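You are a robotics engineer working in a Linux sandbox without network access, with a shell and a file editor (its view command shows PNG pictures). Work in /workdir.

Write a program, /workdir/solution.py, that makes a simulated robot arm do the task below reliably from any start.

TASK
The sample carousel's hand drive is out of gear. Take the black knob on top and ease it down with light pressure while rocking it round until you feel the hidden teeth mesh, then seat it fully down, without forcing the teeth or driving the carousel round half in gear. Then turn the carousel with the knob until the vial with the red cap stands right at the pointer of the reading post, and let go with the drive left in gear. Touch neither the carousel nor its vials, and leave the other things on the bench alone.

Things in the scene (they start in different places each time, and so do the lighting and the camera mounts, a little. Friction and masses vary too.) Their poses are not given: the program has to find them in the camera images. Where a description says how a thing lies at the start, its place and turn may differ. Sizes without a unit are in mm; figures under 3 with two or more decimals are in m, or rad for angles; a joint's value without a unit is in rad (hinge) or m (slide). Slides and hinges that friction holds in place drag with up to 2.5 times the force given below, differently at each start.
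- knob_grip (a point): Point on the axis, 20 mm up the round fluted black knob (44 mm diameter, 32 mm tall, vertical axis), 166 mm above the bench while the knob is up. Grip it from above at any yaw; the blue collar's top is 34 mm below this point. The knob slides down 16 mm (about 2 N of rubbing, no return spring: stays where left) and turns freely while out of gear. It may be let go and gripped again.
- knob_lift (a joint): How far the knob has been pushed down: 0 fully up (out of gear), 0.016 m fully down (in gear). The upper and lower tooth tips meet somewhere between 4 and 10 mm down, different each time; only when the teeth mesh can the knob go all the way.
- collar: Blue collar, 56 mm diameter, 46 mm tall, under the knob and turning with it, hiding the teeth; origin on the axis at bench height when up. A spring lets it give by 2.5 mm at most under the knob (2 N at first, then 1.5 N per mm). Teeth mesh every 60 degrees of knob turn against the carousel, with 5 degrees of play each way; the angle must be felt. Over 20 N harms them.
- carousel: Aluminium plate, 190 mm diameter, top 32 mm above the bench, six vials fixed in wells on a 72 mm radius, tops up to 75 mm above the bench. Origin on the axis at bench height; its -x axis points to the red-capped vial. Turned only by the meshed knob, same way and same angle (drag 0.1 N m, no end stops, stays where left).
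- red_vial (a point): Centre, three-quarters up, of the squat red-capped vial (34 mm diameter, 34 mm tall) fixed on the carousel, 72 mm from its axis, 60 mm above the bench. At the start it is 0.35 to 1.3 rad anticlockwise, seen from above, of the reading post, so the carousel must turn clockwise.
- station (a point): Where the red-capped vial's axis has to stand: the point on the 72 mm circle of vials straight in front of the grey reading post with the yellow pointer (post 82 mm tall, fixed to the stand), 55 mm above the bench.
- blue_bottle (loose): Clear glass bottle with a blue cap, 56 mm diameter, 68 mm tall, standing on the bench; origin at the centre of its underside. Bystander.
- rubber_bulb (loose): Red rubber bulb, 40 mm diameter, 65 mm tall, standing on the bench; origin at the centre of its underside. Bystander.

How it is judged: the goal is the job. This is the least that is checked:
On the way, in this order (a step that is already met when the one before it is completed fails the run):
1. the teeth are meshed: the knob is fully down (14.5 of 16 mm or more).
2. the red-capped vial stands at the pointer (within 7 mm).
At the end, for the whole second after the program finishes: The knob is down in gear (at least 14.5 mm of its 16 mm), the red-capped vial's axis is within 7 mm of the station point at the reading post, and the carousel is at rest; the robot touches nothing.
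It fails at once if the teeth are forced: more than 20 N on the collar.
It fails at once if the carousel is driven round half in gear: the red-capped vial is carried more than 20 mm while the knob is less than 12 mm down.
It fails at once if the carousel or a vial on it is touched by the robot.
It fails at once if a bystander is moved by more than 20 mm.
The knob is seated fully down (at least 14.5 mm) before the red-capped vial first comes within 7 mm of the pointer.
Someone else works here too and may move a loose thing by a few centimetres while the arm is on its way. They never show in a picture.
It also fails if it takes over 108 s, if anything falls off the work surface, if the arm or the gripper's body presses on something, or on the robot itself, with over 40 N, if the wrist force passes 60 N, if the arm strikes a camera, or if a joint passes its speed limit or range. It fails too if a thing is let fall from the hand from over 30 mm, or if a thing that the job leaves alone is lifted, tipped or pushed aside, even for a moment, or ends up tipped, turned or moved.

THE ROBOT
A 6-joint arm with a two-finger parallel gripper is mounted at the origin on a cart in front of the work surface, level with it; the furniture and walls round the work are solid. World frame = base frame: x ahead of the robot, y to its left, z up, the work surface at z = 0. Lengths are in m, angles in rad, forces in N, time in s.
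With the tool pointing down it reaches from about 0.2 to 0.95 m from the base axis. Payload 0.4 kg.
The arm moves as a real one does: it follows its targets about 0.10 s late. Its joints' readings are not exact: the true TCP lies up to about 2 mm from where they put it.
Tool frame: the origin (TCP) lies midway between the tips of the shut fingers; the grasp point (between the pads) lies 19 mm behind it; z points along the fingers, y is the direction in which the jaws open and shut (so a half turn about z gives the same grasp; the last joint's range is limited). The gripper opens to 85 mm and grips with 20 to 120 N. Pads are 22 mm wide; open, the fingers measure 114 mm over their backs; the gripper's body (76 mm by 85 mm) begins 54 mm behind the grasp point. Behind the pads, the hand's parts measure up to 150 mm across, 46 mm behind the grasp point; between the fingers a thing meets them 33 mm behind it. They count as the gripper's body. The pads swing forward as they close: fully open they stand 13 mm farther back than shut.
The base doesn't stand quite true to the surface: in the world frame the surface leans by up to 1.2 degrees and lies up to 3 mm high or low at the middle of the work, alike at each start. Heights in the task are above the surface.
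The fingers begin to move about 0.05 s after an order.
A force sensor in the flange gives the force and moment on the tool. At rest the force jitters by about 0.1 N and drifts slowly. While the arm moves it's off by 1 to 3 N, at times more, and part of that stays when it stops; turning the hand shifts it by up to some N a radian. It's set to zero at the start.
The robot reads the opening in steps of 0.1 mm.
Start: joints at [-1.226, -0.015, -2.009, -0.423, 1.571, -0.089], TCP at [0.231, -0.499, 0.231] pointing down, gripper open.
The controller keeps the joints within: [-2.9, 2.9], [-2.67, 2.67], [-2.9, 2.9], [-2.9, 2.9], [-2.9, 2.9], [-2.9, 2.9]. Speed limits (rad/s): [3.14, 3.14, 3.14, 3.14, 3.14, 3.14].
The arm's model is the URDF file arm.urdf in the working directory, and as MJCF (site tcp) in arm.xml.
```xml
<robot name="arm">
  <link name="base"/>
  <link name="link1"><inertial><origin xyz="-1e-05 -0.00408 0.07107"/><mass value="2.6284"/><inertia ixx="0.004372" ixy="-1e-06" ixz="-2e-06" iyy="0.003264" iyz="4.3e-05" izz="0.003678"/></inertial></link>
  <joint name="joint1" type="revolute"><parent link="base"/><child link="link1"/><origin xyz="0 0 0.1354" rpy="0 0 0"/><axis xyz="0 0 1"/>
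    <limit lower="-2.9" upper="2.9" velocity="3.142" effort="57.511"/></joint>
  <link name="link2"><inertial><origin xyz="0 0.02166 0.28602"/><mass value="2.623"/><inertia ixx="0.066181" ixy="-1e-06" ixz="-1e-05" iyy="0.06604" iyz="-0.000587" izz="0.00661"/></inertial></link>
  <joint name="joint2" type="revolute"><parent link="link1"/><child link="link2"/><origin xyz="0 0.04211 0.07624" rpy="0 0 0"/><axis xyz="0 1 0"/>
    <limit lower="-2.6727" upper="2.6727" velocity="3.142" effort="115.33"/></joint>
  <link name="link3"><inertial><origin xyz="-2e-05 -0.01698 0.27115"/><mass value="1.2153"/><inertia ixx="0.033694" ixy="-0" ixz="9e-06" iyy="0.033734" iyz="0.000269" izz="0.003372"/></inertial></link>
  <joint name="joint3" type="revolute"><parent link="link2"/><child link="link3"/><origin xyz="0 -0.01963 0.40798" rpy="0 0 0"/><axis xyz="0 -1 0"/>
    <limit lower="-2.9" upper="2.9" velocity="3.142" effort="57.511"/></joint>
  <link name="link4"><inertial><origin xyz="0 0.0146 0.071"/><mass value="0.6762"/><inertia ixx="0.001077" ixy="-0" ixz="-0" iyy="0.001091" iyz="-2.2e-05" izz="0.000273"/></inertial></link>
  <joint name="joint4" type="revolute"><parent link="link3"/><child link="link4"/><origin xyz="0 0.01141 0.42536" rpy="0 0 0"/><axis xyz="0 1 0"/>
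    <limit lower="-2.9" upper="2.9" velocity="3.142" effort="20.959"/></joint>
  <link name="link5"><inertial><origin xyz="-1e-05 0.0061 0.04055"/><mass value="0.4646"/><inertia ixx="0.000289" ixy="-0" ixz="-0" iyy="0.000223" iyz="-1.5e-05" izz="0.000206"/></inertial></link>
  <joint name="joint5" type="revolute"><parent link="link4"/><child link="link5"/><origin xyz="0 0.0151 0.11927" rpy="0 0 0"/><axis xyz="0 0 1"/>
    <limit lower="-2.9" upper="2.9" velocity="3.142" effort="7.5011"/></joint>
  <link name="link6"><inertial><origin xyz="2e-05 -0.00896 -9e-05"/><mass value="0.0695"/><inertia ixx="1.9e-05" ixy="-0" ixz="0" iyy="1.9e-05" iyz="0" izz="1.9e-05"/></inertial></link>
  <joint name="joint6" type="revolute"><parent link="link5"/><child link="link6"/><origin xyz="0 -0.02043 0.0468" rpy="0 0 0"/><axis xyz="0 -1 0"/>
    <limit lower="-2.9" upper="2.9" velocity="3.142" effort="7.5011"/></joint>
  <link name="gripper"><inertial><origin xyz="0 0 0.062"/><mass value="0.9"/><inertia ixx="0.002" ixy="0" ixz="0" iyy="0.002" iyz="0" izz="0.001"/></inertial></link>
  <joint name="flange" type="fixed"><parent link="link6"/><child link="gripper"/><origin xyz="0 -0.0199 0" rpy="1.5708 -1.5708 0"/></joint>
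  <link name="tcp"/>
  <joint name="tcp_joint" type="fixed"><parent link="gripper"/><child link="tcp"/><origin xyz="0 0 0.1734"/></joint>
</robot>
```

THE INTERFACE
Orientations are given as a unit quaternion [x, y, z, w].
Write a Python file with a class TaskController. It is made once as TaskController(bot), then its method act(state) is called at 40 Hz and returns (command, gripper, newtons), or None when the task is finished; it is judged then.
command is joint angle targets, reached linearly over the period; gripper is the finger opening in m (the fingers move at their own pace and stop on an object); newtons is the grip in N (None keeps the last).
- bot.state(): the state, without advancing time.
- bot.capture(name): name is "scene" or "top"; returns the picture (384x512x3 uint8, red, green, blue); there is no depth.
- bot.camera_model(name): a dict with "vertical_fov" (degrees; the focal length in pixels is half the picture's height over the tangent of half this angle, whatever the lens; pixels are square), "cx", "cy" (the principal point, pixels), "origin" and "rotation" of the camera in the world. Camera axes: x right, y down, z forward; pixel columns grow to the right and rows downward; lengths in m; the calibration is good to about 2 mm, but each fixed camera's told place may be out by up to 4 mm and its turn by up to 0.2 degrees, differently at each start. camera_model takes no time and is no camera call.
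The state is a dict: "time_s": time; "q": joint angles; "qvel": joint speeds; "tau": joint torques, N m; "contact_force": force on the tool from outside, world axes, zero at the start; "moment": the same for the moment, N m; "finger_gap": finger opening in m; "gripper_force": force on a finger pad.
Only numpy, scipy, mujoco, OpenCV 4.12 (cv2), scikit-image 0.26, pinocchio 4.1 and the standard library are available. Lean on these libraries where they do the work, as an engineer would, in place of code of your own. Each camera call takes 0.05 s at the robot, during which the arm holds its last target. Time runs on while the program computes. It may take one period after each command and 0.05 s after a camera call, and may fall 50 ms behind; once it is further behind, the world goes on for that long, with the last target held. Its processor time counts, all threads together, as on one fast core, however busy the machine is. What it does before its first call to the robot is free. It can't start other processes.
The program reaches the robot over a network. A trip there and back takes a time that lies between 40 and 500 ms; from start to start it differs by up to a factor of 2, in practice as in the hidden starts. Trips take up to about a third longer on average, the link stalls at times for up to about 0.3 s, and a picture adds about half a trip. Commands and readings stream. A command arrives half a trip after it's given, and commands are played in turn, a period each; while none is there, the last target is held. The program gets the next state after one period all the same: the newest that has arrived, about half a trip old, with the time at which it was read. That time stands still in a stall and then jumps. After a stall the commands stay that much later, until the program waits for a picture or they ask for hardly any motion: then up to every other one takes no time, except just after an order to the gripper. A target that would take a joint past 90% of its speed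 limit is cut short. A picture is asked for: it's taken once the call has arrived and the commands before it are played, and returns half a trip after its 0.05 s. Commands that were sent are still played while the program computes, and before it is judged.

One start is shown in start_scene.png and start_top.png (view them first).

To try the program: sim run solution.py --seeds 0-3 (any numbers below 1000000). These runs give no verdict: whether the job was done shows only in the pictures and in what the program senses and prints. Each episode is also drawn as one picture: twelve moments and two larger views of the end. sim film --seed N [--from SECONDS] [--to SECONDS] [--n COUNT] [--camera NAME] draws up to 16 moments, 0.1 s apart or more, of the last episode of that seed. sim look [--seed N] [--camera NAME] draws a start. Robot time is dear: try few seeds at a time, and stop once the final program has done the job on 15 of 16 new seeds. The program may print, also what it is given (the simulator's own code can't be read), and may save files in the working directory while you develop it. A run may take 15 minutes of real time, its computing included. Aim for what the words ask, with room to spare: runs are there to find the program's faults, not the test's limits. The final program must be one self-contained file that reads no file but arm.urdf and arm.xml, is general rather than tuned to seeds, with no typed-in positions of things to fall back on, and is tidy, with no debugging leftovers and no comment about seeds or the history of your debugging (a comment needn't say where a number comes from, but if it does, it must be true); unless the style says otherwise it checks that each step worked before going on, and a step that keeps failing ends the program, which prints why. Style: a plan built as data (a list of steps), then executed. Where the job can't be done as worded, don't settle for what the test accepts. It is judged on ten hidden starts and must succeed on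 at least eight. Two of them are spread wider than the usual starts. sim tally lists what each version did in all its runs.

View /workdir/start_scene.png

View /workdir/start_top.png

```bash
cd /workdir; ls -la; cat arm.xml; sim --help; nproc
```

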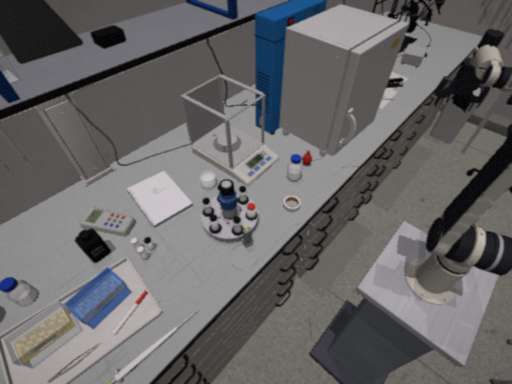

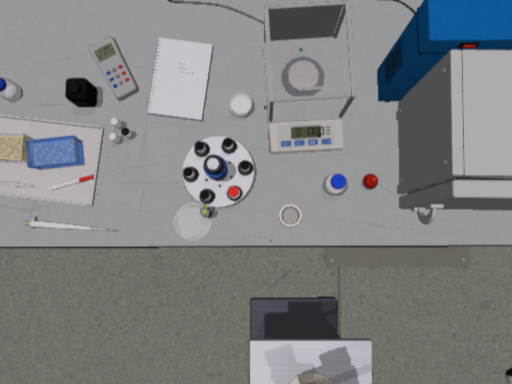

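```text
total 556
drwxr-xr-x  3 agent agent   4096 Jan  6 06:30 .
drwxr-xr-x 23 root  root    4096 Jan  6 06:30 ..
-rw-r--r--  1 agent agent   3029 Jan  1  1970 arm.urdf
-rw-r--r--  1 agent agent   2070 Jan  1  1970 arm.xml
drwxr-xr-x  2 agent agent   4096 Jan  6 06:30 pics
-rw-r--r--  1 agent agent 305367 Jan  1  1970 start_scene.png
-rw-r--r--  1 agent agent 238152 Jan  1  1970 start_top.png
<mujoco model="arm">
  <compiler angle="radian" eulerseq="XYZ"/>
  <worldbody>
    <body name="link1" pos="0 0 0.1354" euler="0 0 0">
      <joint name="joint1" axis="0 0 1" range="-2.9 2.9" armature="0.273"/>
      <inertial pos="-1e-05 -0.00408 0.07107" mass="2.6284" fullinertia="0.004372 0.003264 0.003678 -1e-06 -2e-06 4.3e-05"/>
      <body name="link2" pos="0 0.04211 0.07624" euler="0 0 0">
        <joint name="joint2" axis="0 1 0" range="-2.6727 2.6727" armature="0.505"/>
        <inertial pos="0 0.02166 0.28602" mass="2.623" fullinertia="0.066181 0.06604 0.00661 -1e-06 -1e-05 -0.000587"/>
        <body name="link3" pos="0 -0.01963 0.40798" euler="0 0 0">
          <joint name="joint3" axis="0 -1 0" range="-2.9 2.9" armature="0.174"/>
          <inertial pos="-2e-05 -0.01698 0.27115" mass="1.2153" fullinertia="0.033694 0.033734 0.003372 -0 9e-06 0.000269"/>
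          <body name="link4" pos="0 0.01141 0.42536" euler="0 0 0">
            <joint name="joint4" axis="0 1 0" range="-2.9 2.9" armature="0.0328"/>
            <inertial pos="0 0.0146 0.071" mass="0.6762" fullinertia="0.001077 0.001091 0.000273 -0 -0 -2.2e-05"/>
            <body name="link5" pos="0 0.0151 0.11927" euler="0 0 0">
              <joint name="joint5" axis="0 0 1" range="-2.9 2.9" armature="0.0101"/>
              <inertial pos="-1e-05 0.0061 0.04055" mass="0.4646" fullinertia="0.000289 0.000223 0.000206 -0 -0 -1.5e-05"/>
              <body name="link6" pos="0 -0.02043 0.0468" euler="0 0 0">
                <joint name="joint6" axis="0 -1 0" range="-2.9 2.9" armature="0.00369"/>
                <inertial pos="2e-05 -0.00896 -9e-05" mass="0.0695" fullinertia="1.9e-05 1.9e-05 1.9e-05 -0 0 0"/>
                <body name="gripper" pos="0 -0.0199 0" euler="1.5708 -1.5708 0">
                  <inertial pos="0 0 0.062" mass="0.9" diaginertia="0.002 0.002 0.001"/>
                  <site name="tcp" pos="0 0 0.1734"/>
                </body>
              </body>
            </body>
          </body>
        </body>
      </body>
    </body>
  </worldbody>
</mujoco>usage: sim [-h] {run,look,film,tally} ...

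positional arguments:
  {run,look,film,tally}

options:
  -h, --help            show this help message and exit
4
```

```bash
cd /workdir; sim run --help; sim look --help; sim film --help; sim tally --help; ls pics; time sim look --seed 1; ls pics
```

```bash
cd /workdir; python -c "
import cv2
a=cv2.imread('start_top.png')[120:250,155:285];b=cv2.imread('start_scene.png')[150:280,165:295]
import numpy as np
cv2.imwrite('z.png',cv2.resize(np.hstack([a,b]),None,fx=6,fy=6,interpolation=cv2.INTER_CUBIC))"
```

View /workdir/z.png

```text
usage: sim run [-h] [--seeds SEEDS] [--film] program

positional arguments:
  program

options:
  -h, --help     show this help message and exit
  --seeds SEEDS
  --film
usage: sim look [-h] [--seed SEED] [--camera CAMERA]

options:
  -h, --help       show this help message and exit
  --seed SEED
  --camera CAMERA
usage: sim film [-h] [--seed SEED] [--from START] [--to STOP] [--n N]
                [--camera CAMERA]

options:
  -h, --help       show this help message and exit
  --seed SEED
  --from START
  --to STOP
  --n N
  --camera CAMERA
usage: sim tally [-h] [program]

positional arguments:
  program

options:
  -h, --help  show this help message and exit
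picture: /workdir/pics/look_1.png
look_1.png

real	0m31.883s
user	0m0.044s
sys	0m0.016s
```

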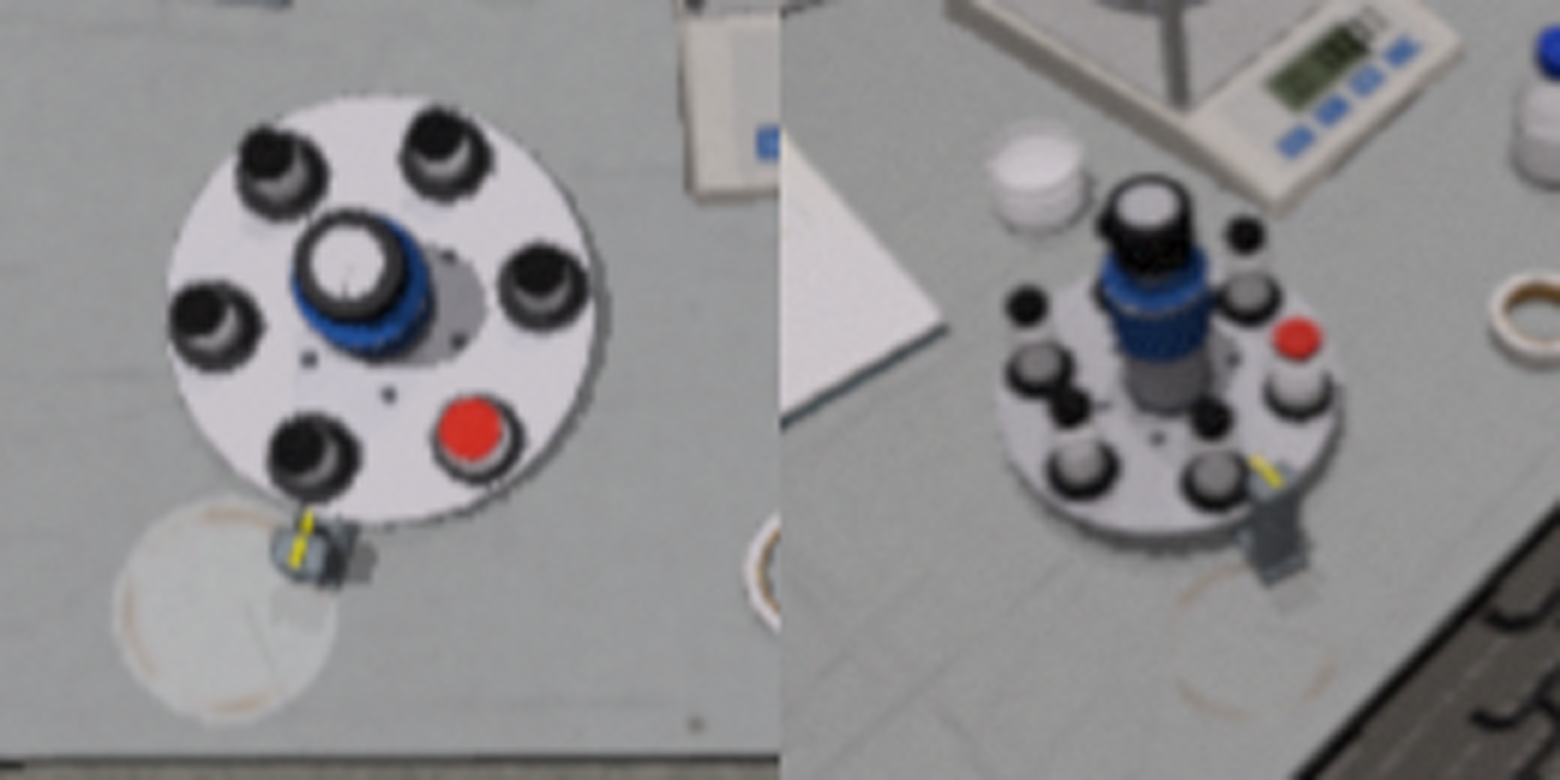

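```bash
cd /workdir; mkdir -p data; cat > grab.py <<'E'
import numpy as np, pickle, time, os
class TaskController:
    def __init__(s,bot):
        s.bot=bot; s.n=0; s.log=[]
    def act(s,st):
        s.n+=1
        s.log.append(st)
        if s.n<20: return st['q'] if s.n==1 and not setattr(s,'q',st['q']) else s.q, 0.085, None
        d={}
        for c in ('top','scene'):
            t0=s.bot.state()['time_s']
            d[c]=[s.bot.capture(c) for _ in range(2)]; d[c+'_m']=s.bot.camera_model(c)
            print(c,d[c+'_m'], s.bot.state()['time_s']-t0)
        print(st,[round(l['time_s'],3) for l in s.log])
        pickle.dump(d,open('data/g_%d.pkl'%int(time.time()*1000+os.getpid()),'wb'))
        return None
E
time sim run grab.py --seeds 0-5; ls data pics
```

View /workdir/pics/look_1.png

```text
seed 0: ran (5.13 s)
  peaks (forces smoothed over 0.04 s; joint_speed as a share of its limit): {'wrist_N': 0.06, 'joint_speed': 0.0}
  printed:
    top {'vertical_fov': 38.98922574991652, 'cx': 253.43631844423638, 'cy': 192.95439581824579, 'origin': array([0.40439221, 0.17793408, 1.4238549 ]), 'rotation': array([ 0.70780682, -0.70438125,  0.04282668, -0.03197544])} 1.65
    scene {'vertical_fov': 66.9758509347507, 'cx': 261.8074833881785, 'cy': 192.53922537138826, 'origin': array([0.12498328, 0.61649955, 0.77630429]), 'rotation': array([-0.29599757,  0.88103919, -0.34704385,  0.12536331])} 1.6583
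    {'time_s': 0.225, 'q': array([-1.2262346 , -0.01328711, -2.00872191, -0.41887984,  1.57044468,
           -0.08920702]), 'qvel': array([-0.00047957, -0.00120841, -0.00020028, -0.0006586 , -0.00041059,
           -0.00047004]), 'tau': array([ 8.60555291e-03, -1.30926526e+01,  1.61321713e+01, -2.82774378e+00,
           -3.60282941e-03, -1.14396744e-03]), 'contact_force': array([ 0.25447415, -0.00878023, -0.18673999]), 'moment': array([-0.00146948, -0.00393556, -0.00203197]), 'gripper_force': 0.0, 'finger_gap': 0.085358} [0.0, 0.0, 0.0, 0.0, 0.0, 0.0, 0.0, 0.0, 0.0, 0.0, 0.0, 0.0, 0.025, 0.05, 0.075, 0.133, 0.158, 0.183, 0.2, 0.225]
seed 1: ran (5.07 s)
  peaks (forces smoothed over 0.04 s; joint_speed as a share of its limit): {'wrist_N': 0.06, 'joint_speed': 0.0}
  printed:
    top {'vertical_fov': 38.98922574991652, 'cx': 253.43631844423638, 'cy': 192.95439581824579, 'origin': array([0.40666241, 0.16645023, 1.42113184]), 'rotation': array([-0.699873  ,  0.71303595, -0.03605156,  0.02139638])} 1.625
    scene {'vertical_fov': 66.9758509347507, 'cx': 261.8074833881785, 'cy': 192.53922537138826, 'origin': array([0.1402563 , 0.63436179, 0.78075696]), 'rotation': array([-0.32520352,  0.87073971, -0.34548225,  0.12921705])} 1.6666999999999998
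    {'time_s': 0.2333, 'q': array([-1.22623565, -0.01328648, -2.00872286, -0.41887728,  1.5704407 ,
           -0.08919745]), 'qvel': array([ 1.18758290e-03, -2.99345971e-04,  7.21451207e-04,  1.71710620e-03,
           -6.59852575e-05,  5.54817091e-04]), 'tau': array([ 8.40771421e-03, -1.30813290e+01,  1.61270115e+01, -2.82916732e+00,
           -6.18030620e-03, -2.19341199e-03]), 'contact_force': array([ 0.02670547, -0.19377287,  0.03838839]), 'moment': array([ 0.00330691, -0.00625644,  0.00130277]), 'gripper_force': 0.0, 'finger_gap': 0.085358} [0.0, 0.0, 0.0, 0.0, 0.0, 0.0, 0.0, 0.0, 0.0, 0.0, 0.0, 0.008, 0.033, 0.058, 0.083, 0.133, 0.158, 0.183, 0.208, 0.233]
seed 2: ran (5.19 s)
  peaks (forces smoothed over 0.04 s; joint_speed as a share of its limit): {'wrist_N': 0.06, 'joint_speed': 0.0}
  printed:
    top {'vertical_fov': 38.98922574991652, 'cx': 253.43631844423638, 'cy': 192.95439581824579, 'origin': array([0.39098751, 0.160245  , 1.44774012]), 'rotation': array([-0.69600268,  0.7162141 , -0.03946445,  0.03256041])} 1.7583
    scene {'vertical_fov': 66.9758509347507, 'cx': 261.8074833881785, 'cy': 192.53922537138826, 'origin': array([0.12088235, 0.61473224, 0.78687493]), 'rotation': array([-0.31898265,  0.87366894, -0.34587068,  0.12379877])} 1.65
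    {'time_s': 0.2, 'q': array([-1.22623716, -0.01329138, -2.00872638, -0.41886919,  1.57044905,
           -0.08919979]), 'qvel': array([-0.00022349,  0.00101903, -0.00018839,  0.00037212, -0.00034367,
            0.00052245]), 'tau': array([ 8.62965484e-03, -1.30874569e+01,  1.61287841e+01, -2.82963858e+00,
           -1.06675441e-03,  4.86091004e-03]), 'contact_force': array([-0.20080467, -0.25939264, -0.37288127]), 'moment': array([ 0.00610786, -0.0015726 ,  0.00499602]), 'gripper_force': 0.0, 'finger_gap': 0.085358} [0.0, 0.0, 0.0, 0.0, 0.0, 0.0, 0.0, 0.0, 0.0, 0.0, 0.0, 0.0, 0.0, 0.0, 0.025, 0.05, 0.075, 0.175, 0.192, 0.2]
seed 3: ran (4.87 s)
  peaks (forces smoothed over 0.04 s; joint_speed as a share of its limit): {'wrist_N': 0.06, 'joint_speed': 0.0}
  printed:
    top {'vertical_fov': 38.98922574991652, 'cx': 253.43631844423638, 'cy': 192.95439581824579, 'origin': array([0.40650399, 0.15963165, 1.44319956]), 'rotation': array([-0.70208418,  0.71069251, -0.03471245,  0.02808934])} 1.5916
    scene {'vertical_fov': 66.9758509347507, 'cx': 261.8074833881785, 'cy': 192.53922537138826, 'origin': array([0.12975494, 0.62601223, 0.79090539]), 'rotation': array([-0.33206753,  0.86940312, -0.34533904,  0.12087315])} 1.5
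    {'time_s': 0.2417, 'q': array([-1.22623034, -0.01329096, -2.00872346, -0.41887262,  1.57044182,
           -0.08920042]), 'qvel': array([-0.00077718,  0.0001057 ,  0.00120699,  0.00152134, -0.00024459,
            0.00052539]), 'tau': array([ 7.11542521e-03, -1.30887883e+01,  1.61277301e+01, -2.83025660e+00,
           -3.69229473e-03,  1.22686581e-03]), 'contact_force': array([-0.40559654,  0.12372343,  0.09485732]), 'moment': array([0.00522188, 0.00823499, 0.00052329]), 'gripper_force': 0.0, 'finger_gap': 0.085358} [0.0, 0.0, 0.0, 0.0, 0.0, 0.0, 0.0, 0.0, 0.0, 0.0, 0.025, 0.05, 0.075, 0.092, 0.108, 0.133, 0.158, 0.192, 0.217, 0.242]
seed 4: ran (4.61 s)
  peaks (forces smoothed over 0.04 s; joint_speed as a share of its limit): {'wrist_N': 0.06, 'joint_speed': 0.0}
  printed:
    top {'vertical_fov': 38.98922574991652, 'cx': 253.43631844423638, 'cy': 192.95439581824579, 'origin': array([0.4084606 , 0.16491309, 1.41863744]), 'rotation': array([-0.69514985,  0.71675351, -0.04558611,  0.03087074])} 1.4583000000000002
    scene {'vertical_fov': 66.9758509347507, 'cx': 261.8074833881785, 'cy': 192.53922537138826, 'origin': array([0.13638627, 0.63756033, 0.80055305]), 'rotation': array([-0.31732448,  0.87502509, -0.34514247,  0.12046967])} 1.35
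    {'time_s': 0.2667, 'q': array([-1.22624325, -0.01328736, -2.00871076, -0.4188749 ,  1.57044247,
           -0.08919892]), 'qvel': array([-0.00059041,  0.00021316, -0.00084847,  0.00019287, -0.00043279,
            0.0018615 ]), 'tau': array([-3.70493422e-03, -1.15309630e+01,  1.61051929e+01, -2.53981693e+00,
           -1.04270807e-02, -7.51848066e-03]), 'contact_force': array([ 0.10244651,  0.0242895 , -0.12929542]), 'moment': array([ 0.00074238,  0.00576953, -0.00191278]), 'gripper_force': 0.0, 'finger_gap': 0.085358} [0.0, 0.0, 0.0, 0.0, 0.0, 0.0, 0.0, 0.0, 0.0, 0.0, 0.025, 0.05, 0.1, 0.125, 0.15, 0.158, 0.183, 0.208, 0.233, 0.267]
seed 5: ran (4.62 s)
  peaks (forces smoothed over 0.04 s; joint_speed as a share of its limit): {'wrist_N': 0.06, 'joint_speed': 0.0}
  printed:
    top {'vertical_fov': 38.98922574991652, 'cx': 253.43631844423638, 'cy': 192.95439581824579, 'origin': array([0.38203824, 0.16585965, 1.44785651]), 'rotation': array([-0.69968194,  0.71215218, -0.04590892,  0.03430501])} 1.4000000000000001
    scene {'vertical_fov': 66.9758509347507, 'cx': 261.8074833881785, 'cy': 192.53922537138826, 'origin': array([0.13091753, 0.64292152, 0.77808656]), 'rotation': array([-0.32007407,  0.86583553, -0.3596183 ,  0.1362208 ])} 1.4333
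    {'time_s': 0.2667, 'q': array([-1.22623795, -0.01328461, -2.00871862, -0.41888047,  1.57044769,
           -0.08920155]), 'qvel': array([-0.00031508, -0.00057565, -0.00040501, -0.00085567,  0.00015803,
            0.00039821]), 'tau': array([-2.35989418e-02, -1.04984404e+01,  1.60755761e+01, -2.29465786e+00,
           -2.42334421e-02, -3.34435527e-03]), 'contact_force': array([ 0.08637333, -0.2701932 ,  0.25489598]), 'moment': array([-0.00715216,  0.00280315, -0.00291944]), 'gripper_force': 0.0, 'finger_gap': 0.085358} [0.0, 0.0, 0.0, 0.0, 0.0, 0.0, 0.0, 0.0, 0.0, 0.017, 0.042, 0.067, 0.083, 0.108, 0.133, 0.158, 0.2, 0.225, 0.242, 0.267]
seed 0 drawn, picture: /workdir/pics/film_6_0.png
seed 1 drawn, picture: /workdir/pics/film_6_1.png
seed 2 drawn, picture: /workdir/pics/film_6_2.png
seed 3 drawn, picture: /workdir/pics/film_6_3.png
seed 4 drawn, picture: /workdir/pics/film_6_4.png
seed 5 drawn, picture: /workdir/pics/film_6_5.png
6 run
data:
g_1799217145925.pkl
g_1799217149911.pkl
g_1799217150939.pkl
g_1799217153423.pkl
g_1799217162213.pkl
g_1799217166920.pkl

pics:
film_6_0.png
film_6_1.png
film_6_2.png
film_6_3.png
film_6_4.png
film_6_5.png
look_1.png

real	1m24.254s
user	0m0.052s
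sys	0m0.000s
```

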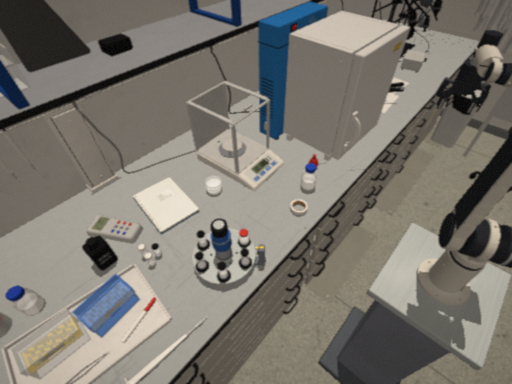

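```bash
cd /workdir; cat > v.py <<'E'
import pickle,glob,cv2,numpy as np
D=[pickle.load(open(f,'rb')) for f in sorted(glob.glob('data/g_*.pkl'))]
for c in('top','scene'):
    im=np.vstack([np.hstack([d[c][0] for d in D[i:i+3]]) for i in (0,3)])
    cv2.imwrite(c+'.png',im[...,::-1])
print([np.std(d['top'][0].astype(float)-d['top'][1]) for d in D])
E
python v.py
```

View /workdir/top.png

View /workdir/scene.png

View /workdir/pics/film_6_0.png

```text
[np.float64(1.1005423693686291), np.float64(1.1050629696193142), np.float64(1.0877290269765127), np.float64(1.0848165366490505), np.float64(1.1399432618482177), np.float64(1.141096089117811)]
```

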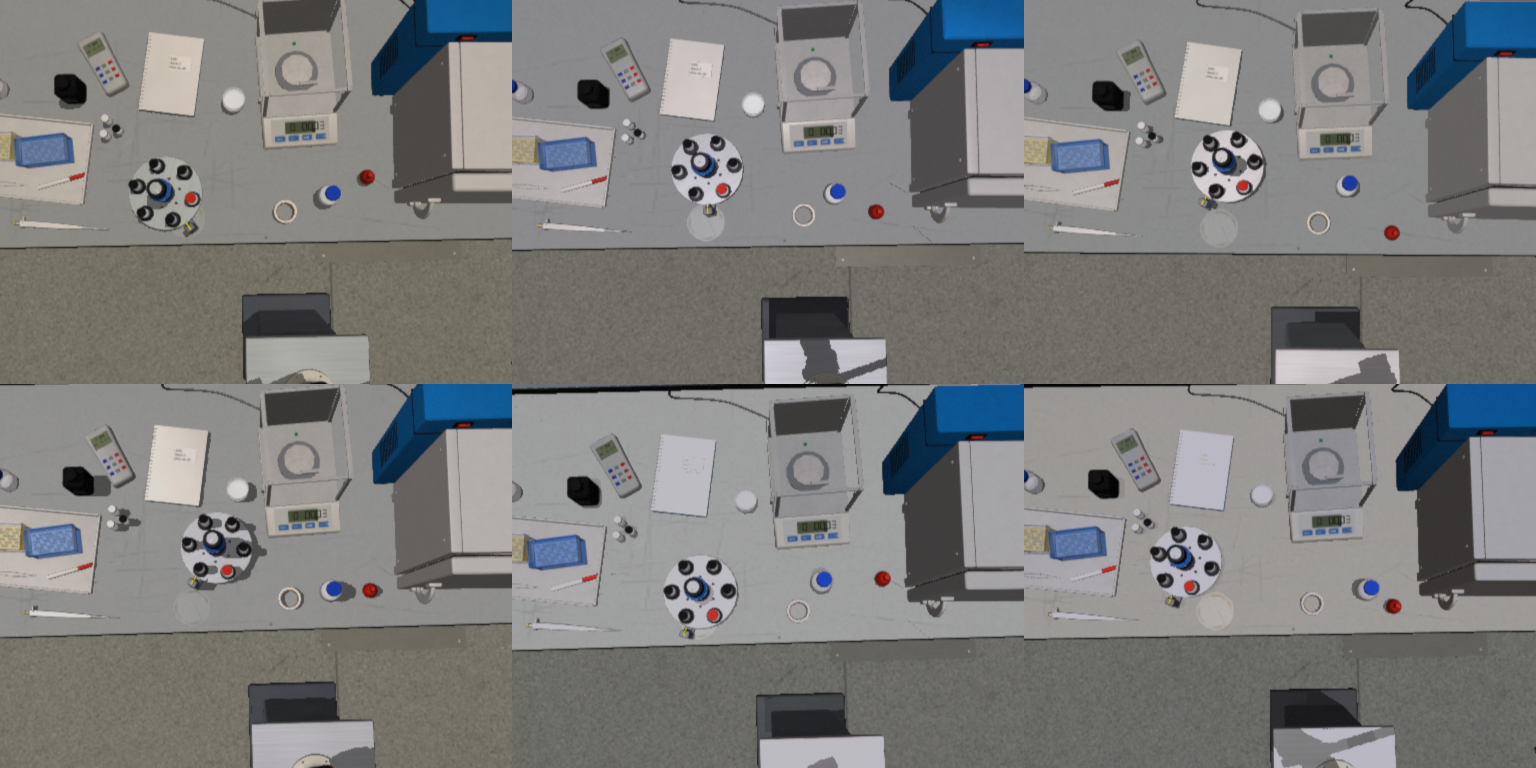

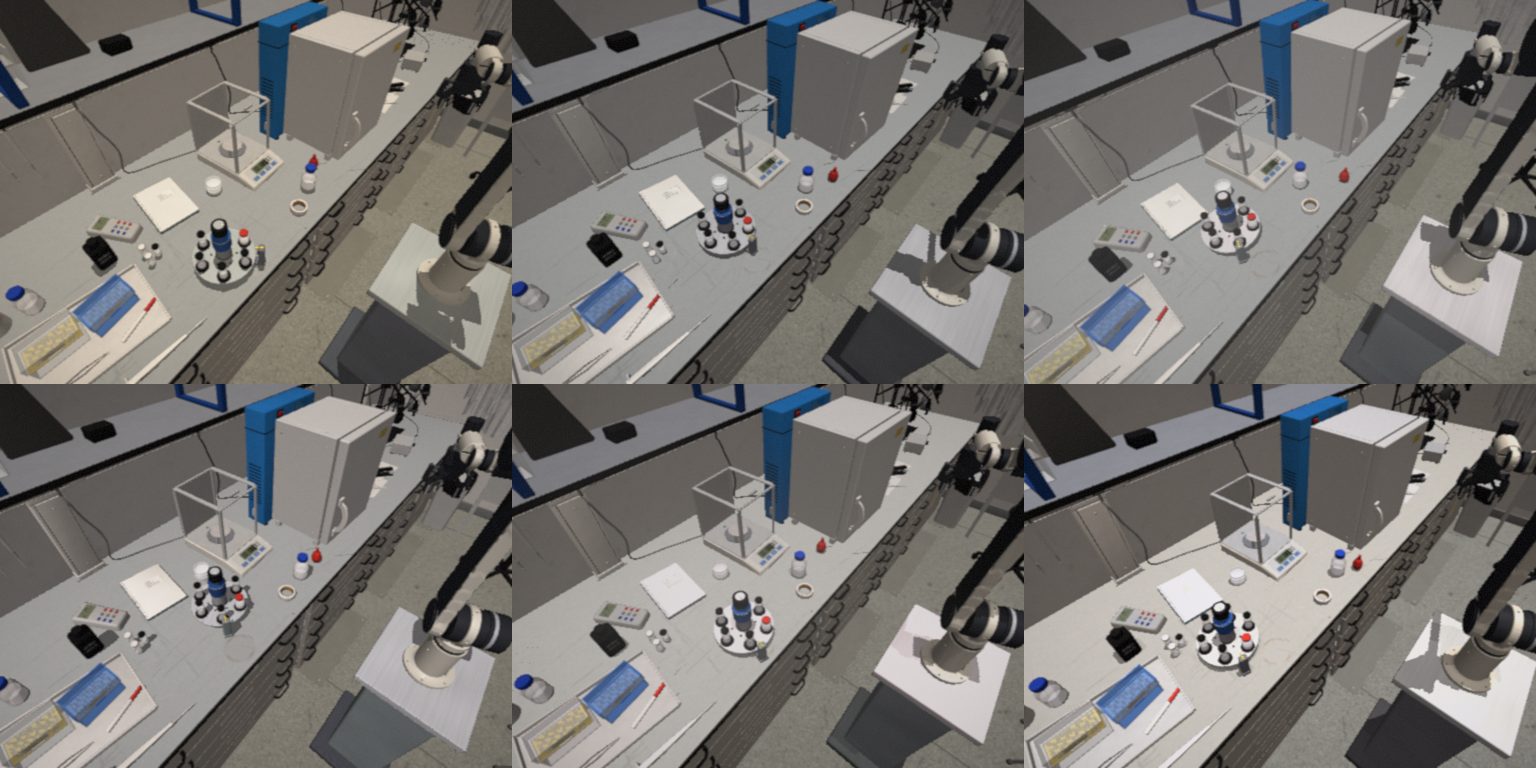

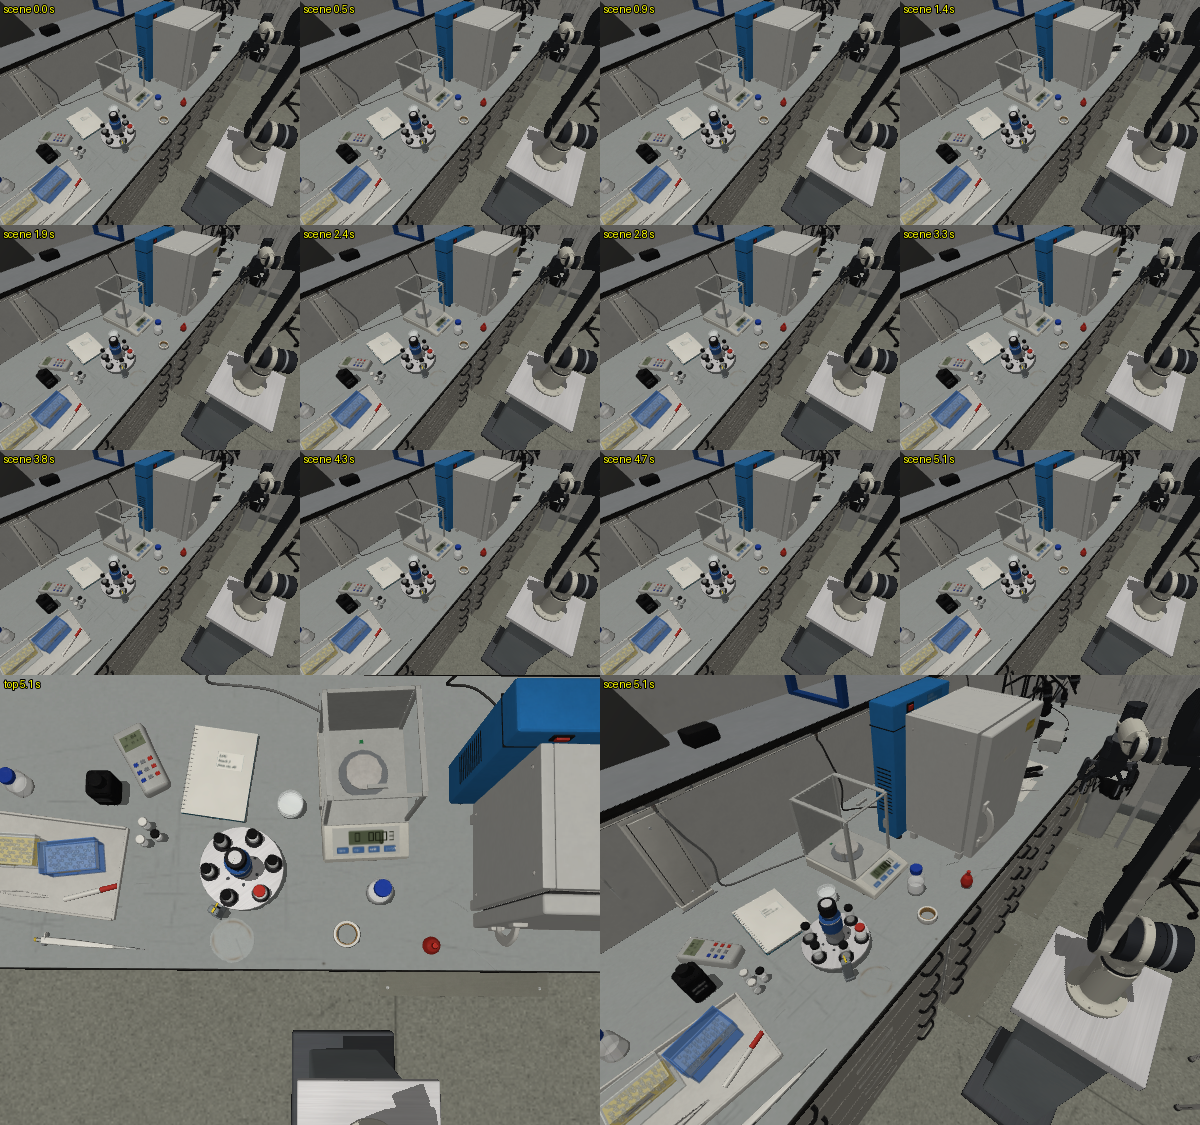

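```bash
cd /workdir; cat > v2.py <<'E'
import pickle,glob,cv2,numpy as np
from scipy.spatial.transform import Rotation as Ro
D=[pickle.load(open(f,'rb')) for f in sorted(glob.glob('data/g_*.pkl'))]
def proj(m,P):
    f=192/np.tan(np.radians(m['vertical_fov']/2));p=(P-m['origin'])@Ro.from_quat(m['rotation']).as_matrix()
    return np.stack([m['cx']+f*p[...,0]/p[...,2],m['cy']+f*p[...,1]/p[...,2]],-1)
def back(m,uv,z):
    f=192/np.tan(np.radians(m['vertical_fov']/2));d=Ro.from_quat(m['rotation']).apply([(uv[0]-m['cx'])/f,(uv[1]-m['cy'])/f,1])
    return m['origin']+d*(z-m['origin'][2])/d[2]
if __name__=='__main__':
  C=[(164,193),(195,169),(204,166),(216,164),(188,207),(162,178)]
  rows=[];r2=[]
  for d,c in zip(D,C):
    P=back(d['top_m'],c,.032);print(P)
    t=np.mean(d['top'],0).astype(np.uint8);s=np.mean(d['scene'],0).astype(np.uint8)
    u=proj(d['scene_m'],P+[0,0,.04]).astype(int)
    rows.append(cv2.resize(t[c[1]-50:c[1]+50,c[0]-50:c[0]+50],None,fx=5,fy=5,interpolation=cv2.INTER_CUBIC))
    r2.append(cv2.resize(s[u[1]-50:u[1]+50,u[0]-50:u[0]+50],None,fx=5,fy=5,interpolation=cv2.INTER_CUBIC))
    # bench edge
    g=t.mean(2);xs=np.arange(5,507,6);ys=[]
    for x in xs:
        col=g[230:275,x-2:x+3].mean(1);k=np.argmin(np.diff(col));dd=np.diff(col)[max(k-2,0):k+3].clip(None,0);ys.append(230+max(k-2,0)+(dd*np.arange(len(dd))).sum()/dd.sum())
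    ys=np.array(ys);ok=np.ones(len(xs),bool)
    for _ in range(5):
        p=np.polyfit((xs[ok]-256)/256,ys[ok],2);r=ys-np.polyval(p,(xs-256)/256);ok=abs(r)<max(2*r[ok].std(),.3)
    print('edge',p,r[ok].std())
  cv2.imwrite('z.png',np.vstack([np.hstack(rows[:3]),np.hstack(rows[3:])])[...,::-1])
  cv2.imwrite('z2.png',np.vstack([np.hstack(r2[:3]),np.hstack(r2[3:])])[...,::-1])
E
python v2.py
```

View /workdir/z.png

View /workdir/z2.png

```text
[0.52351077 0.36566612 0.032     ]
edge [ 4.36051713e-02 -4.92848500e+00  2.41597424e+02] 0.23699719901754
[0.59694859 0.29792745 0.032     ]
edge [-1.25167602e-02 -3.52211215e+00  2.44820791e+02] 0.24026972326417187
[0.62182169 0.28522968 0.032     ]
edge [-2.18942811e-01  1.65373846e+00  2.52413367e+02] 0.2330066930981862
[0.61505114 0.2407519  0.032     ]
edge [-5.72550753e-03 -7.28120777e+00  2.44674240e+02] 0.21970180657724467
[0.5274275  0.30218553 0.032     ]
edge [-8.26205440e-05 -7.19567454e+00  2.57715194e+02] 0.21444074136118604
[0.586839   0.38075547 0.032     ]
edge [ 7.40008614e-02 -4.17958848e+00  2.49258336e+02] 0.21328169449632062
```

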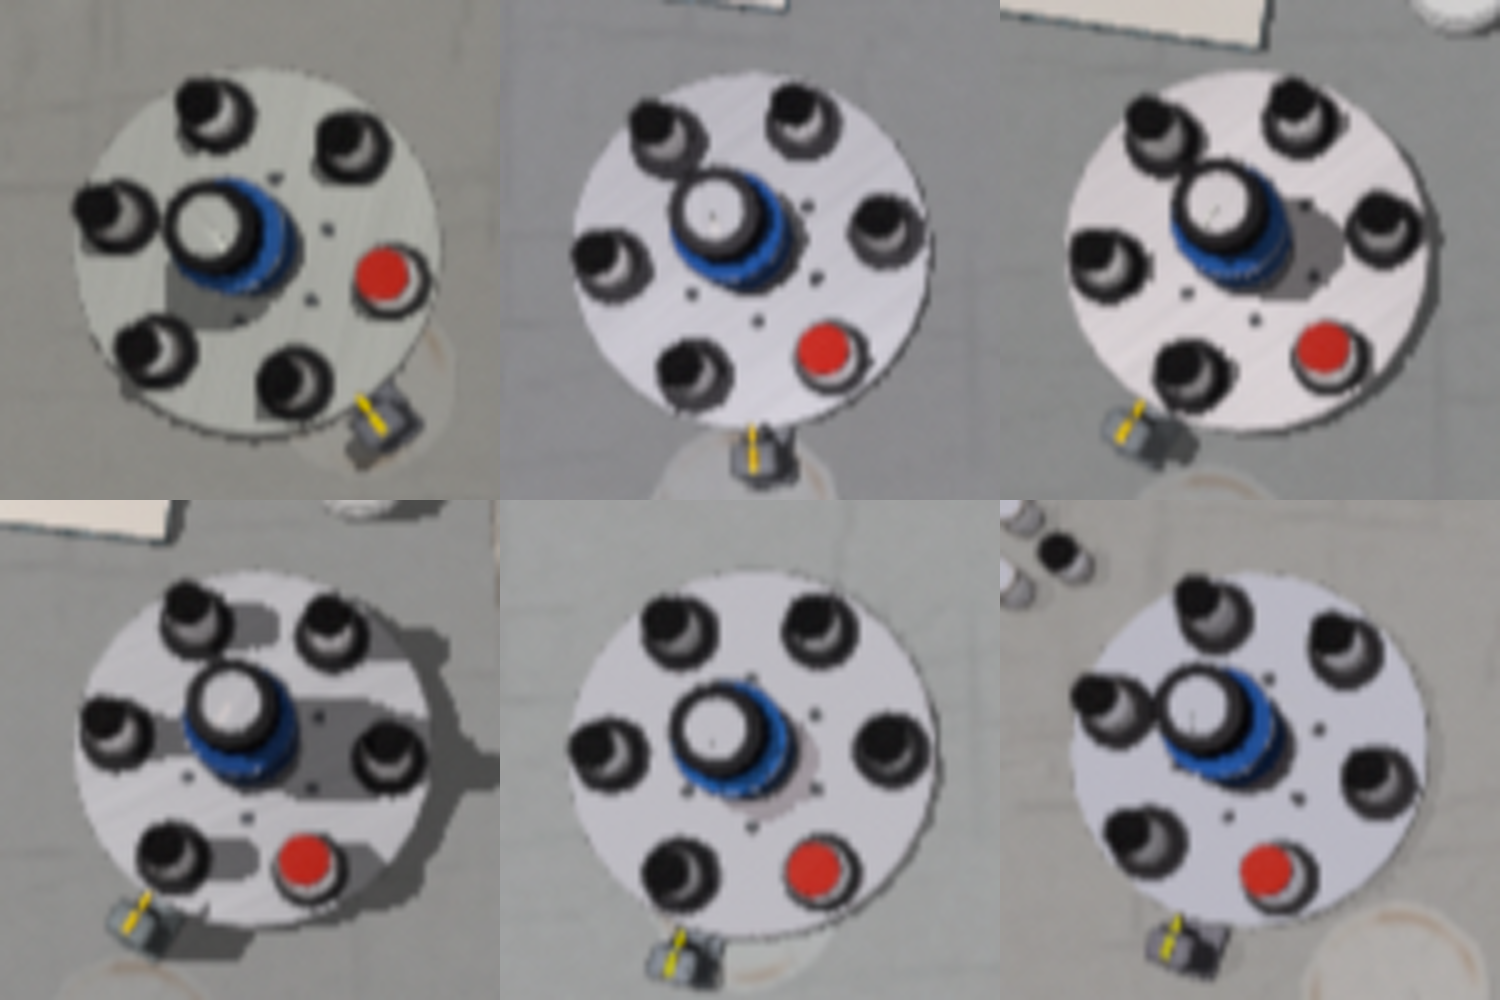

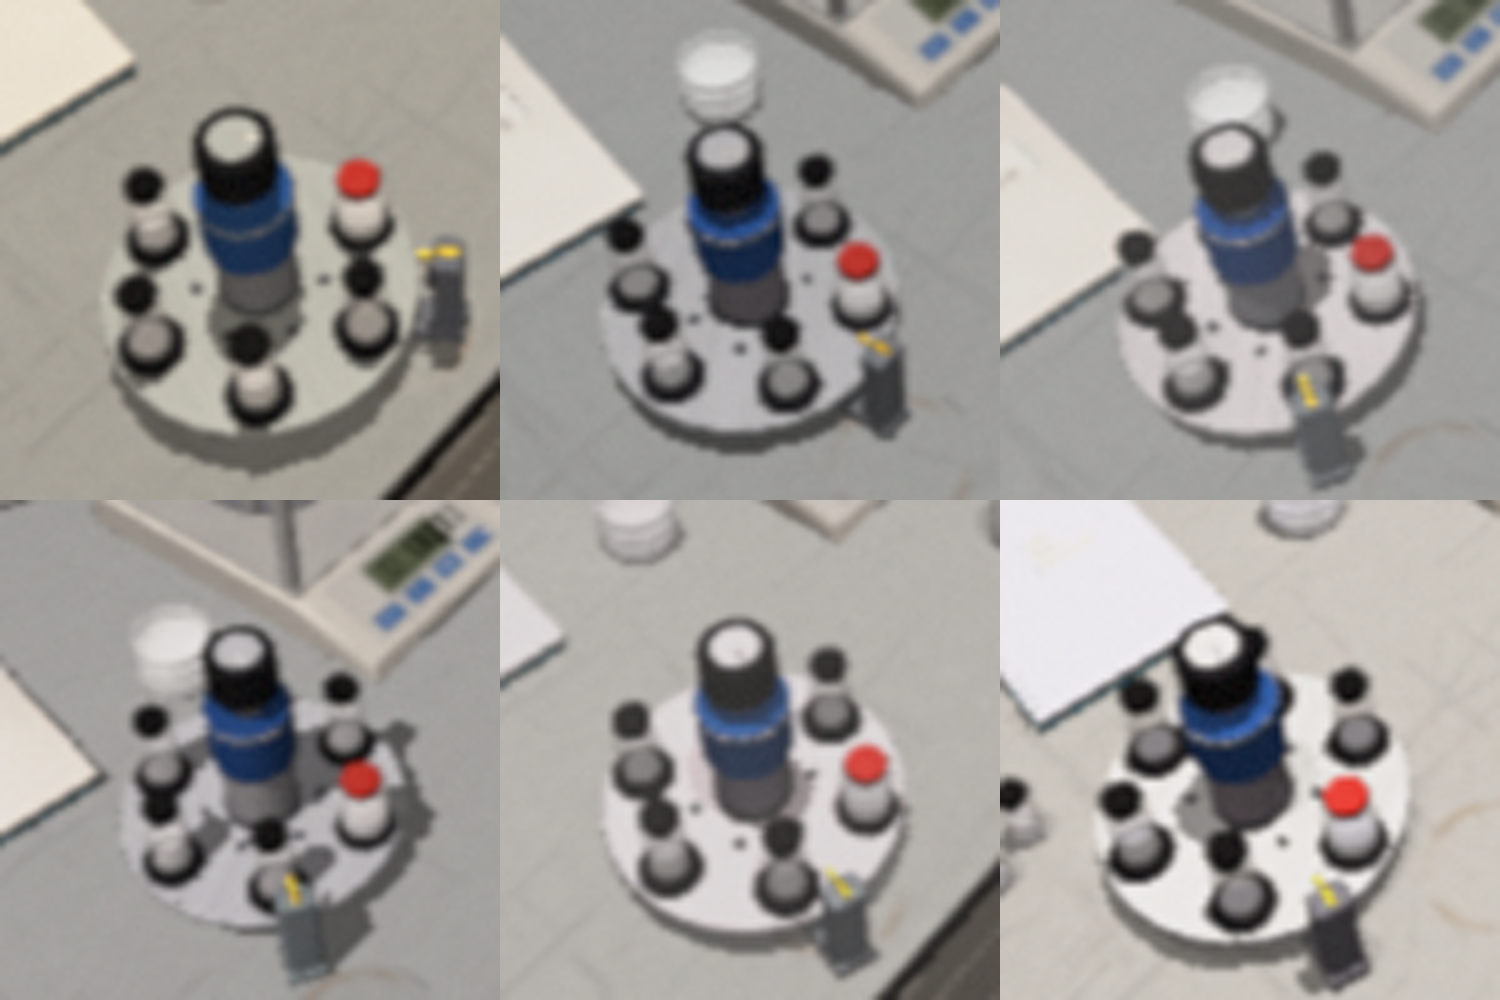

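```bash
cd /workdir; cat > part_vision.py <<'E'
class View:
    """One picture with its camera, resampled on demand onto level planes."""

    def __init__(self, bot, name):
        self.image = bot.capture(name).astype(np.float32)
        model = bot.camera_model(name)
        self.origin = np.asarray(model["origin"], float)
        self.rotation = Rotation.from_quat(model["rotation"]).as_matrix()
        self.focal = 0.5 * self.image.shape[0] / np.tan(np.radians(model["vertical_fov"]) / 2)
        self.centre = np.array([model["cx"], model["cy"]])

    def project(self, points):
        local = (points - self.origin) @ self.rotation
        return self.centre + self.focal * local[..., :2] / local[..., 2:]

    def on_plane(self, pixel, z):
        """Where the ray through a pixel meets the level plane at height z."""
        ray = self.rotation @ np.append((pixel - self.centre) / self.focal, 1.0)
        return self.origin + ray * (z - self.origin[2]) / ray[2]

    def patch(self, middle, reach, cell):
        """The picture as seen on a level square round a point, and the square's grid."""
        steps = np.arange(-round(reach / cell), round(reach / cell) + 1) * cell
        dx, dy = np.meshgrid(steps, steps)
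        grid = middle + np.dstack([dx, dy, np.zeros_like(dx)])
        pixels = self.project(grid).astype(np.float32)
        return cv2.remap(self.image, pixels, None, cv2.INTER_LINEAR), grid

    def blobs(self, colour, z):
        """Centre and area, on the plane at height z, of each blob of a colour."""
        red, green, blue = np.moveaxis(self.image, 2, 0)
        excess, least = {
            "red": (red - np.maximum(green, blue), 0.30),
            "yellow": (np.minimum(red, green) - blue, 0.25),
            "blue": (blue - np.maximum(red, green), 0.22),
        }[colour]
        mask = excess > np.maximum(least * self.image.max(axis=2), 15)
        if colour == "yellow":
            mask &= np.abs(red - green) < excess
        joined = cv2.dilate(mask.astype(np.uint8), np.ones((3, 3), np.uint8))
        found = []
        for region in regionprops(label(joined), np.clip(excess, 0, None)):
            pixel = np.array(region.centroid_weighted[::-1])
            weights = region.image_intensity
            point = self.on_plane(pixel, z)
            across, down = (self.on_plane(pixel + step, z) - point for step in np.eye(2))
            area = np.sum(weights > 0.5 * weights.max()) * np.linalg.norm(np.cross(across, down))
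            found.append((point, area))
        return found

    def knob_top(self, guess):
        """Centre of the pale disc in the knob's black top near a guess, and how well it matches."""
        cell = 0.001
        patch, grid = self.patch(guess, 0.025 + KNOB_RADIUS, cell)
        grey = patch.mean(axis=2)
        half = round(KNOB_RADIUS / cell)
        radius = np.hypot(*np.mgrid[-half:half + 1, -half:half + 1]) * cell
        template = np.clip((DISC_RADIUS - radius) / (3 * cell) + 0.5, 0, 1).astype(np.float32)
        inside = (radius < KNOB_RADIUS - 2 * cell).astype(np.float32)
        match = np.nan_to_num(cv2.matchTemplate(grey, template, cv2.TM_CCOEFF_NORMED, mask=inside), posinf=0)
        row, col = np.unravel_index(match.argmax(), match.shape)
        window = np.s_[row:row + 2 * half + 1, col:col + 2 * half + 1]
        dark, pale = np.percentile(grey[window][inside > 0], [20, 80])
        weights = np.clip((grey[window] - dark) / (pale - dark + 1e-6) * 2 - 0.5, 0, 1) * inside + 1e-9
        return np.average(grid[window].reshape(-1, 3), 0, weights.ravel()), match[row, col]

    def on_circle(self, colour, axis, height, radius, areas):
        """The largest fitting blob that lies on a circle round the axis, or None.

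        The axis is given by its point on the bench."""
        fitting = [(area, point) for point, area in self.blobs(colour, axis[2] + height)
                   if areas[0] < area < areas[1]
                   and abs(np.linalg.norm((point - axis)[:2]) - radius) < 0.014]
        return max(fitting, key=lambda blob: blob[0])[1] if fitting else None
E
cat > t.py <<'E'
import pickle,glob,cv2,numpy as np,time
from scipy.spatial.transform import Rotation
from skimage.measure import label,regionprops
KNOB_RADIUS=.022;DISC_RADIUS=.015
exec(open('part_vision.py').read())
class B:
    def __init__(s,d):s.d=d
    def capture(s,n):return s.d[n][0]
    def camera_model(s,n):return s.d[n+'_m']
def tri(vs,ps):
    A=0;b=0
    for v,p in zip(vs,ps):
        d=p-v.origin;d/=np.linalg.norm(d);M=np.eye(3)-np.outer(d,d);A=A+M;b=b+M@p
    x=np.linalg.solve(A,b);return x
np.set_printoptions(precision=1,suppress=True)
for f in sorted(glob.glob('data/g_*.pkl')):
    b=B(pickle.load(open(f,'rb')));T=View(b,'top');S=View(b,'scene');t0=time.time()
    for p,a in T.blobs('blue',.12):
        if not 1e-4<a<4e-3: continue
        k,m=T.knob_top(np.r_[p[:2],.178])
        if m<.7: continue
        k2,m2=S.knob_top(k)
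        ax=k-[0,0,.178];ax2=k2-[0,0,.178]
        r=[v.on_circle('red',x,.069,.072,(1e-4,1e-3)) for v,x in((T,ax),(S,ax2))]
        y=[v.on_circle('yellow',x,.082,.105,(1e-5,4e-4)) for v,x in((T,ax),(S,ax2))]
        print('cand',a*1e6,m,m2,k*1e3,(k2-k)*1e3)
        if r[0] is None: continue
        K=tri((T,S),(k,k2));R=tri((T,S),r);Y=tri((T,S),y)
        print('  K',K*1e3,'R',(R-K)*1e3,np.hypot(*(R-K)[:2])*1e3,'Y',(Y-K)*1e3,np.hypot(*(Y-K)[:2])*1e3)
        an=lambda p,x:np.degrees(np.arctan2(*(p-x)[1::-1]))%360
        print('  ang',np.array([an(r[0],ax),an(r[1],ax2),an(y[0],ax),an(y[1],ax2)]),'rad',np.array([np.hypot(*(p-x)[:2])*1e3 for p,x in zip(r+y,[ax,ax2]*2)]))
        print('  areas',[[round(a*1e6) for p,a in v.blobs(c,z) if np.hypot(*(p-k)[:2])<.13] for v in(T,S) for c,z in(('red',.069),('yellow',.082))])
    print(time.time()-t0)
E
python t.py
```

```text
cand 547.5151769587916 0.959431 0.928255 [523.8 365.  178. ] [ 0.7 -0.5  0. ]
  K [523.8 364.9 179. ] R [-16.7 -70.2 -94.8] 72.2138614519728 Y [-85.  -63.8 -96.3] 106.28928046931277
  ang [257.  263.2 216.9 216.8] rad [ 70.9  77.6 107.  105.9]
  areas [[517], [84], [519], [129]]
0.27228641510009766
cand 650.5651872315207 0.964097 0.9262281 [597.5 301.7 178. ] [0.1 5.  0. ]
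  K [599.4 303.4 173.6] R [-57.2 -44.5 -96.5] 72.50132867183372 Y [-107.6   -8.3  -98. ] 107.94125017912498
  ang [217.8 226.  184.5 183.9] rad [ 70.7  70.8 108.1 107.5]
  areas [[520], [63], [499], [102]]
0.33751630783081055
cand 368.7482544669401 0.96865904 0.9001587 [622.5 290.7 178. ] [-8.2 -0.4  0. ]
  K [621.3 289.  172.5] R [-56.5 -45.2 -97.8] 72.34657904377299 Y [ -94.2   51.4 -100.2] 107.32606748242311
  ang [219.2 226.6 151.8 151.2] rad [ 70.6  70.4 106.9 108.4]
  areas [[502], [68], [559], [113]]
0.30614519119262695
cand 475.82580299165505 0.9608539 0.8956534 [616.5 242.1 178. ] [-9.   6.5  0. ]
  K [617.7 242.1 166.3] R [-65.8 -29.3 -97. ] 71.99978460371892 Y [-90.8  57.1 -99.7] 107.21029062850197
  ang [204.3 213.  148.  147.8] rad [ 70.   66.8 106.3 106.5]
  areas [[533], [77], [572], [114]]
0.29738640785217285
cand 649.4999979849056 0.96231014 0.92400366 [526.2 304.6 178. ] [1.6 1.2 0. ]
  K [527.  305.2 178. ] R [-62.  -36.4 -95.6] 71.92377553410361 Y [-101.4   32.6  -99.6] 106.54432715171224
  ang [209.8 217.7 162.1 162. ] rad [ 70.7  70.9 106.1 108.9]
  areas [[509], [77], [504], [87]]
0.21860861778259277
cand 717.2297380691062 0.95799446 0.9271357 [588.3 384.5 178. ] [1.9 3.6 0. ]
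  K [590.  386.2 176.1] R [-69.4 -18.5 -96.3] 71.79925787709759 Y [-102.8   29.7  -99.4] 107.04304723697746
  ang [193.5 200.9 163.9 163.9] rad [ 69.8  66.5 106.7 108.9]
  areas [[527], [76], [522], [87]]
0.26575684547424316
```

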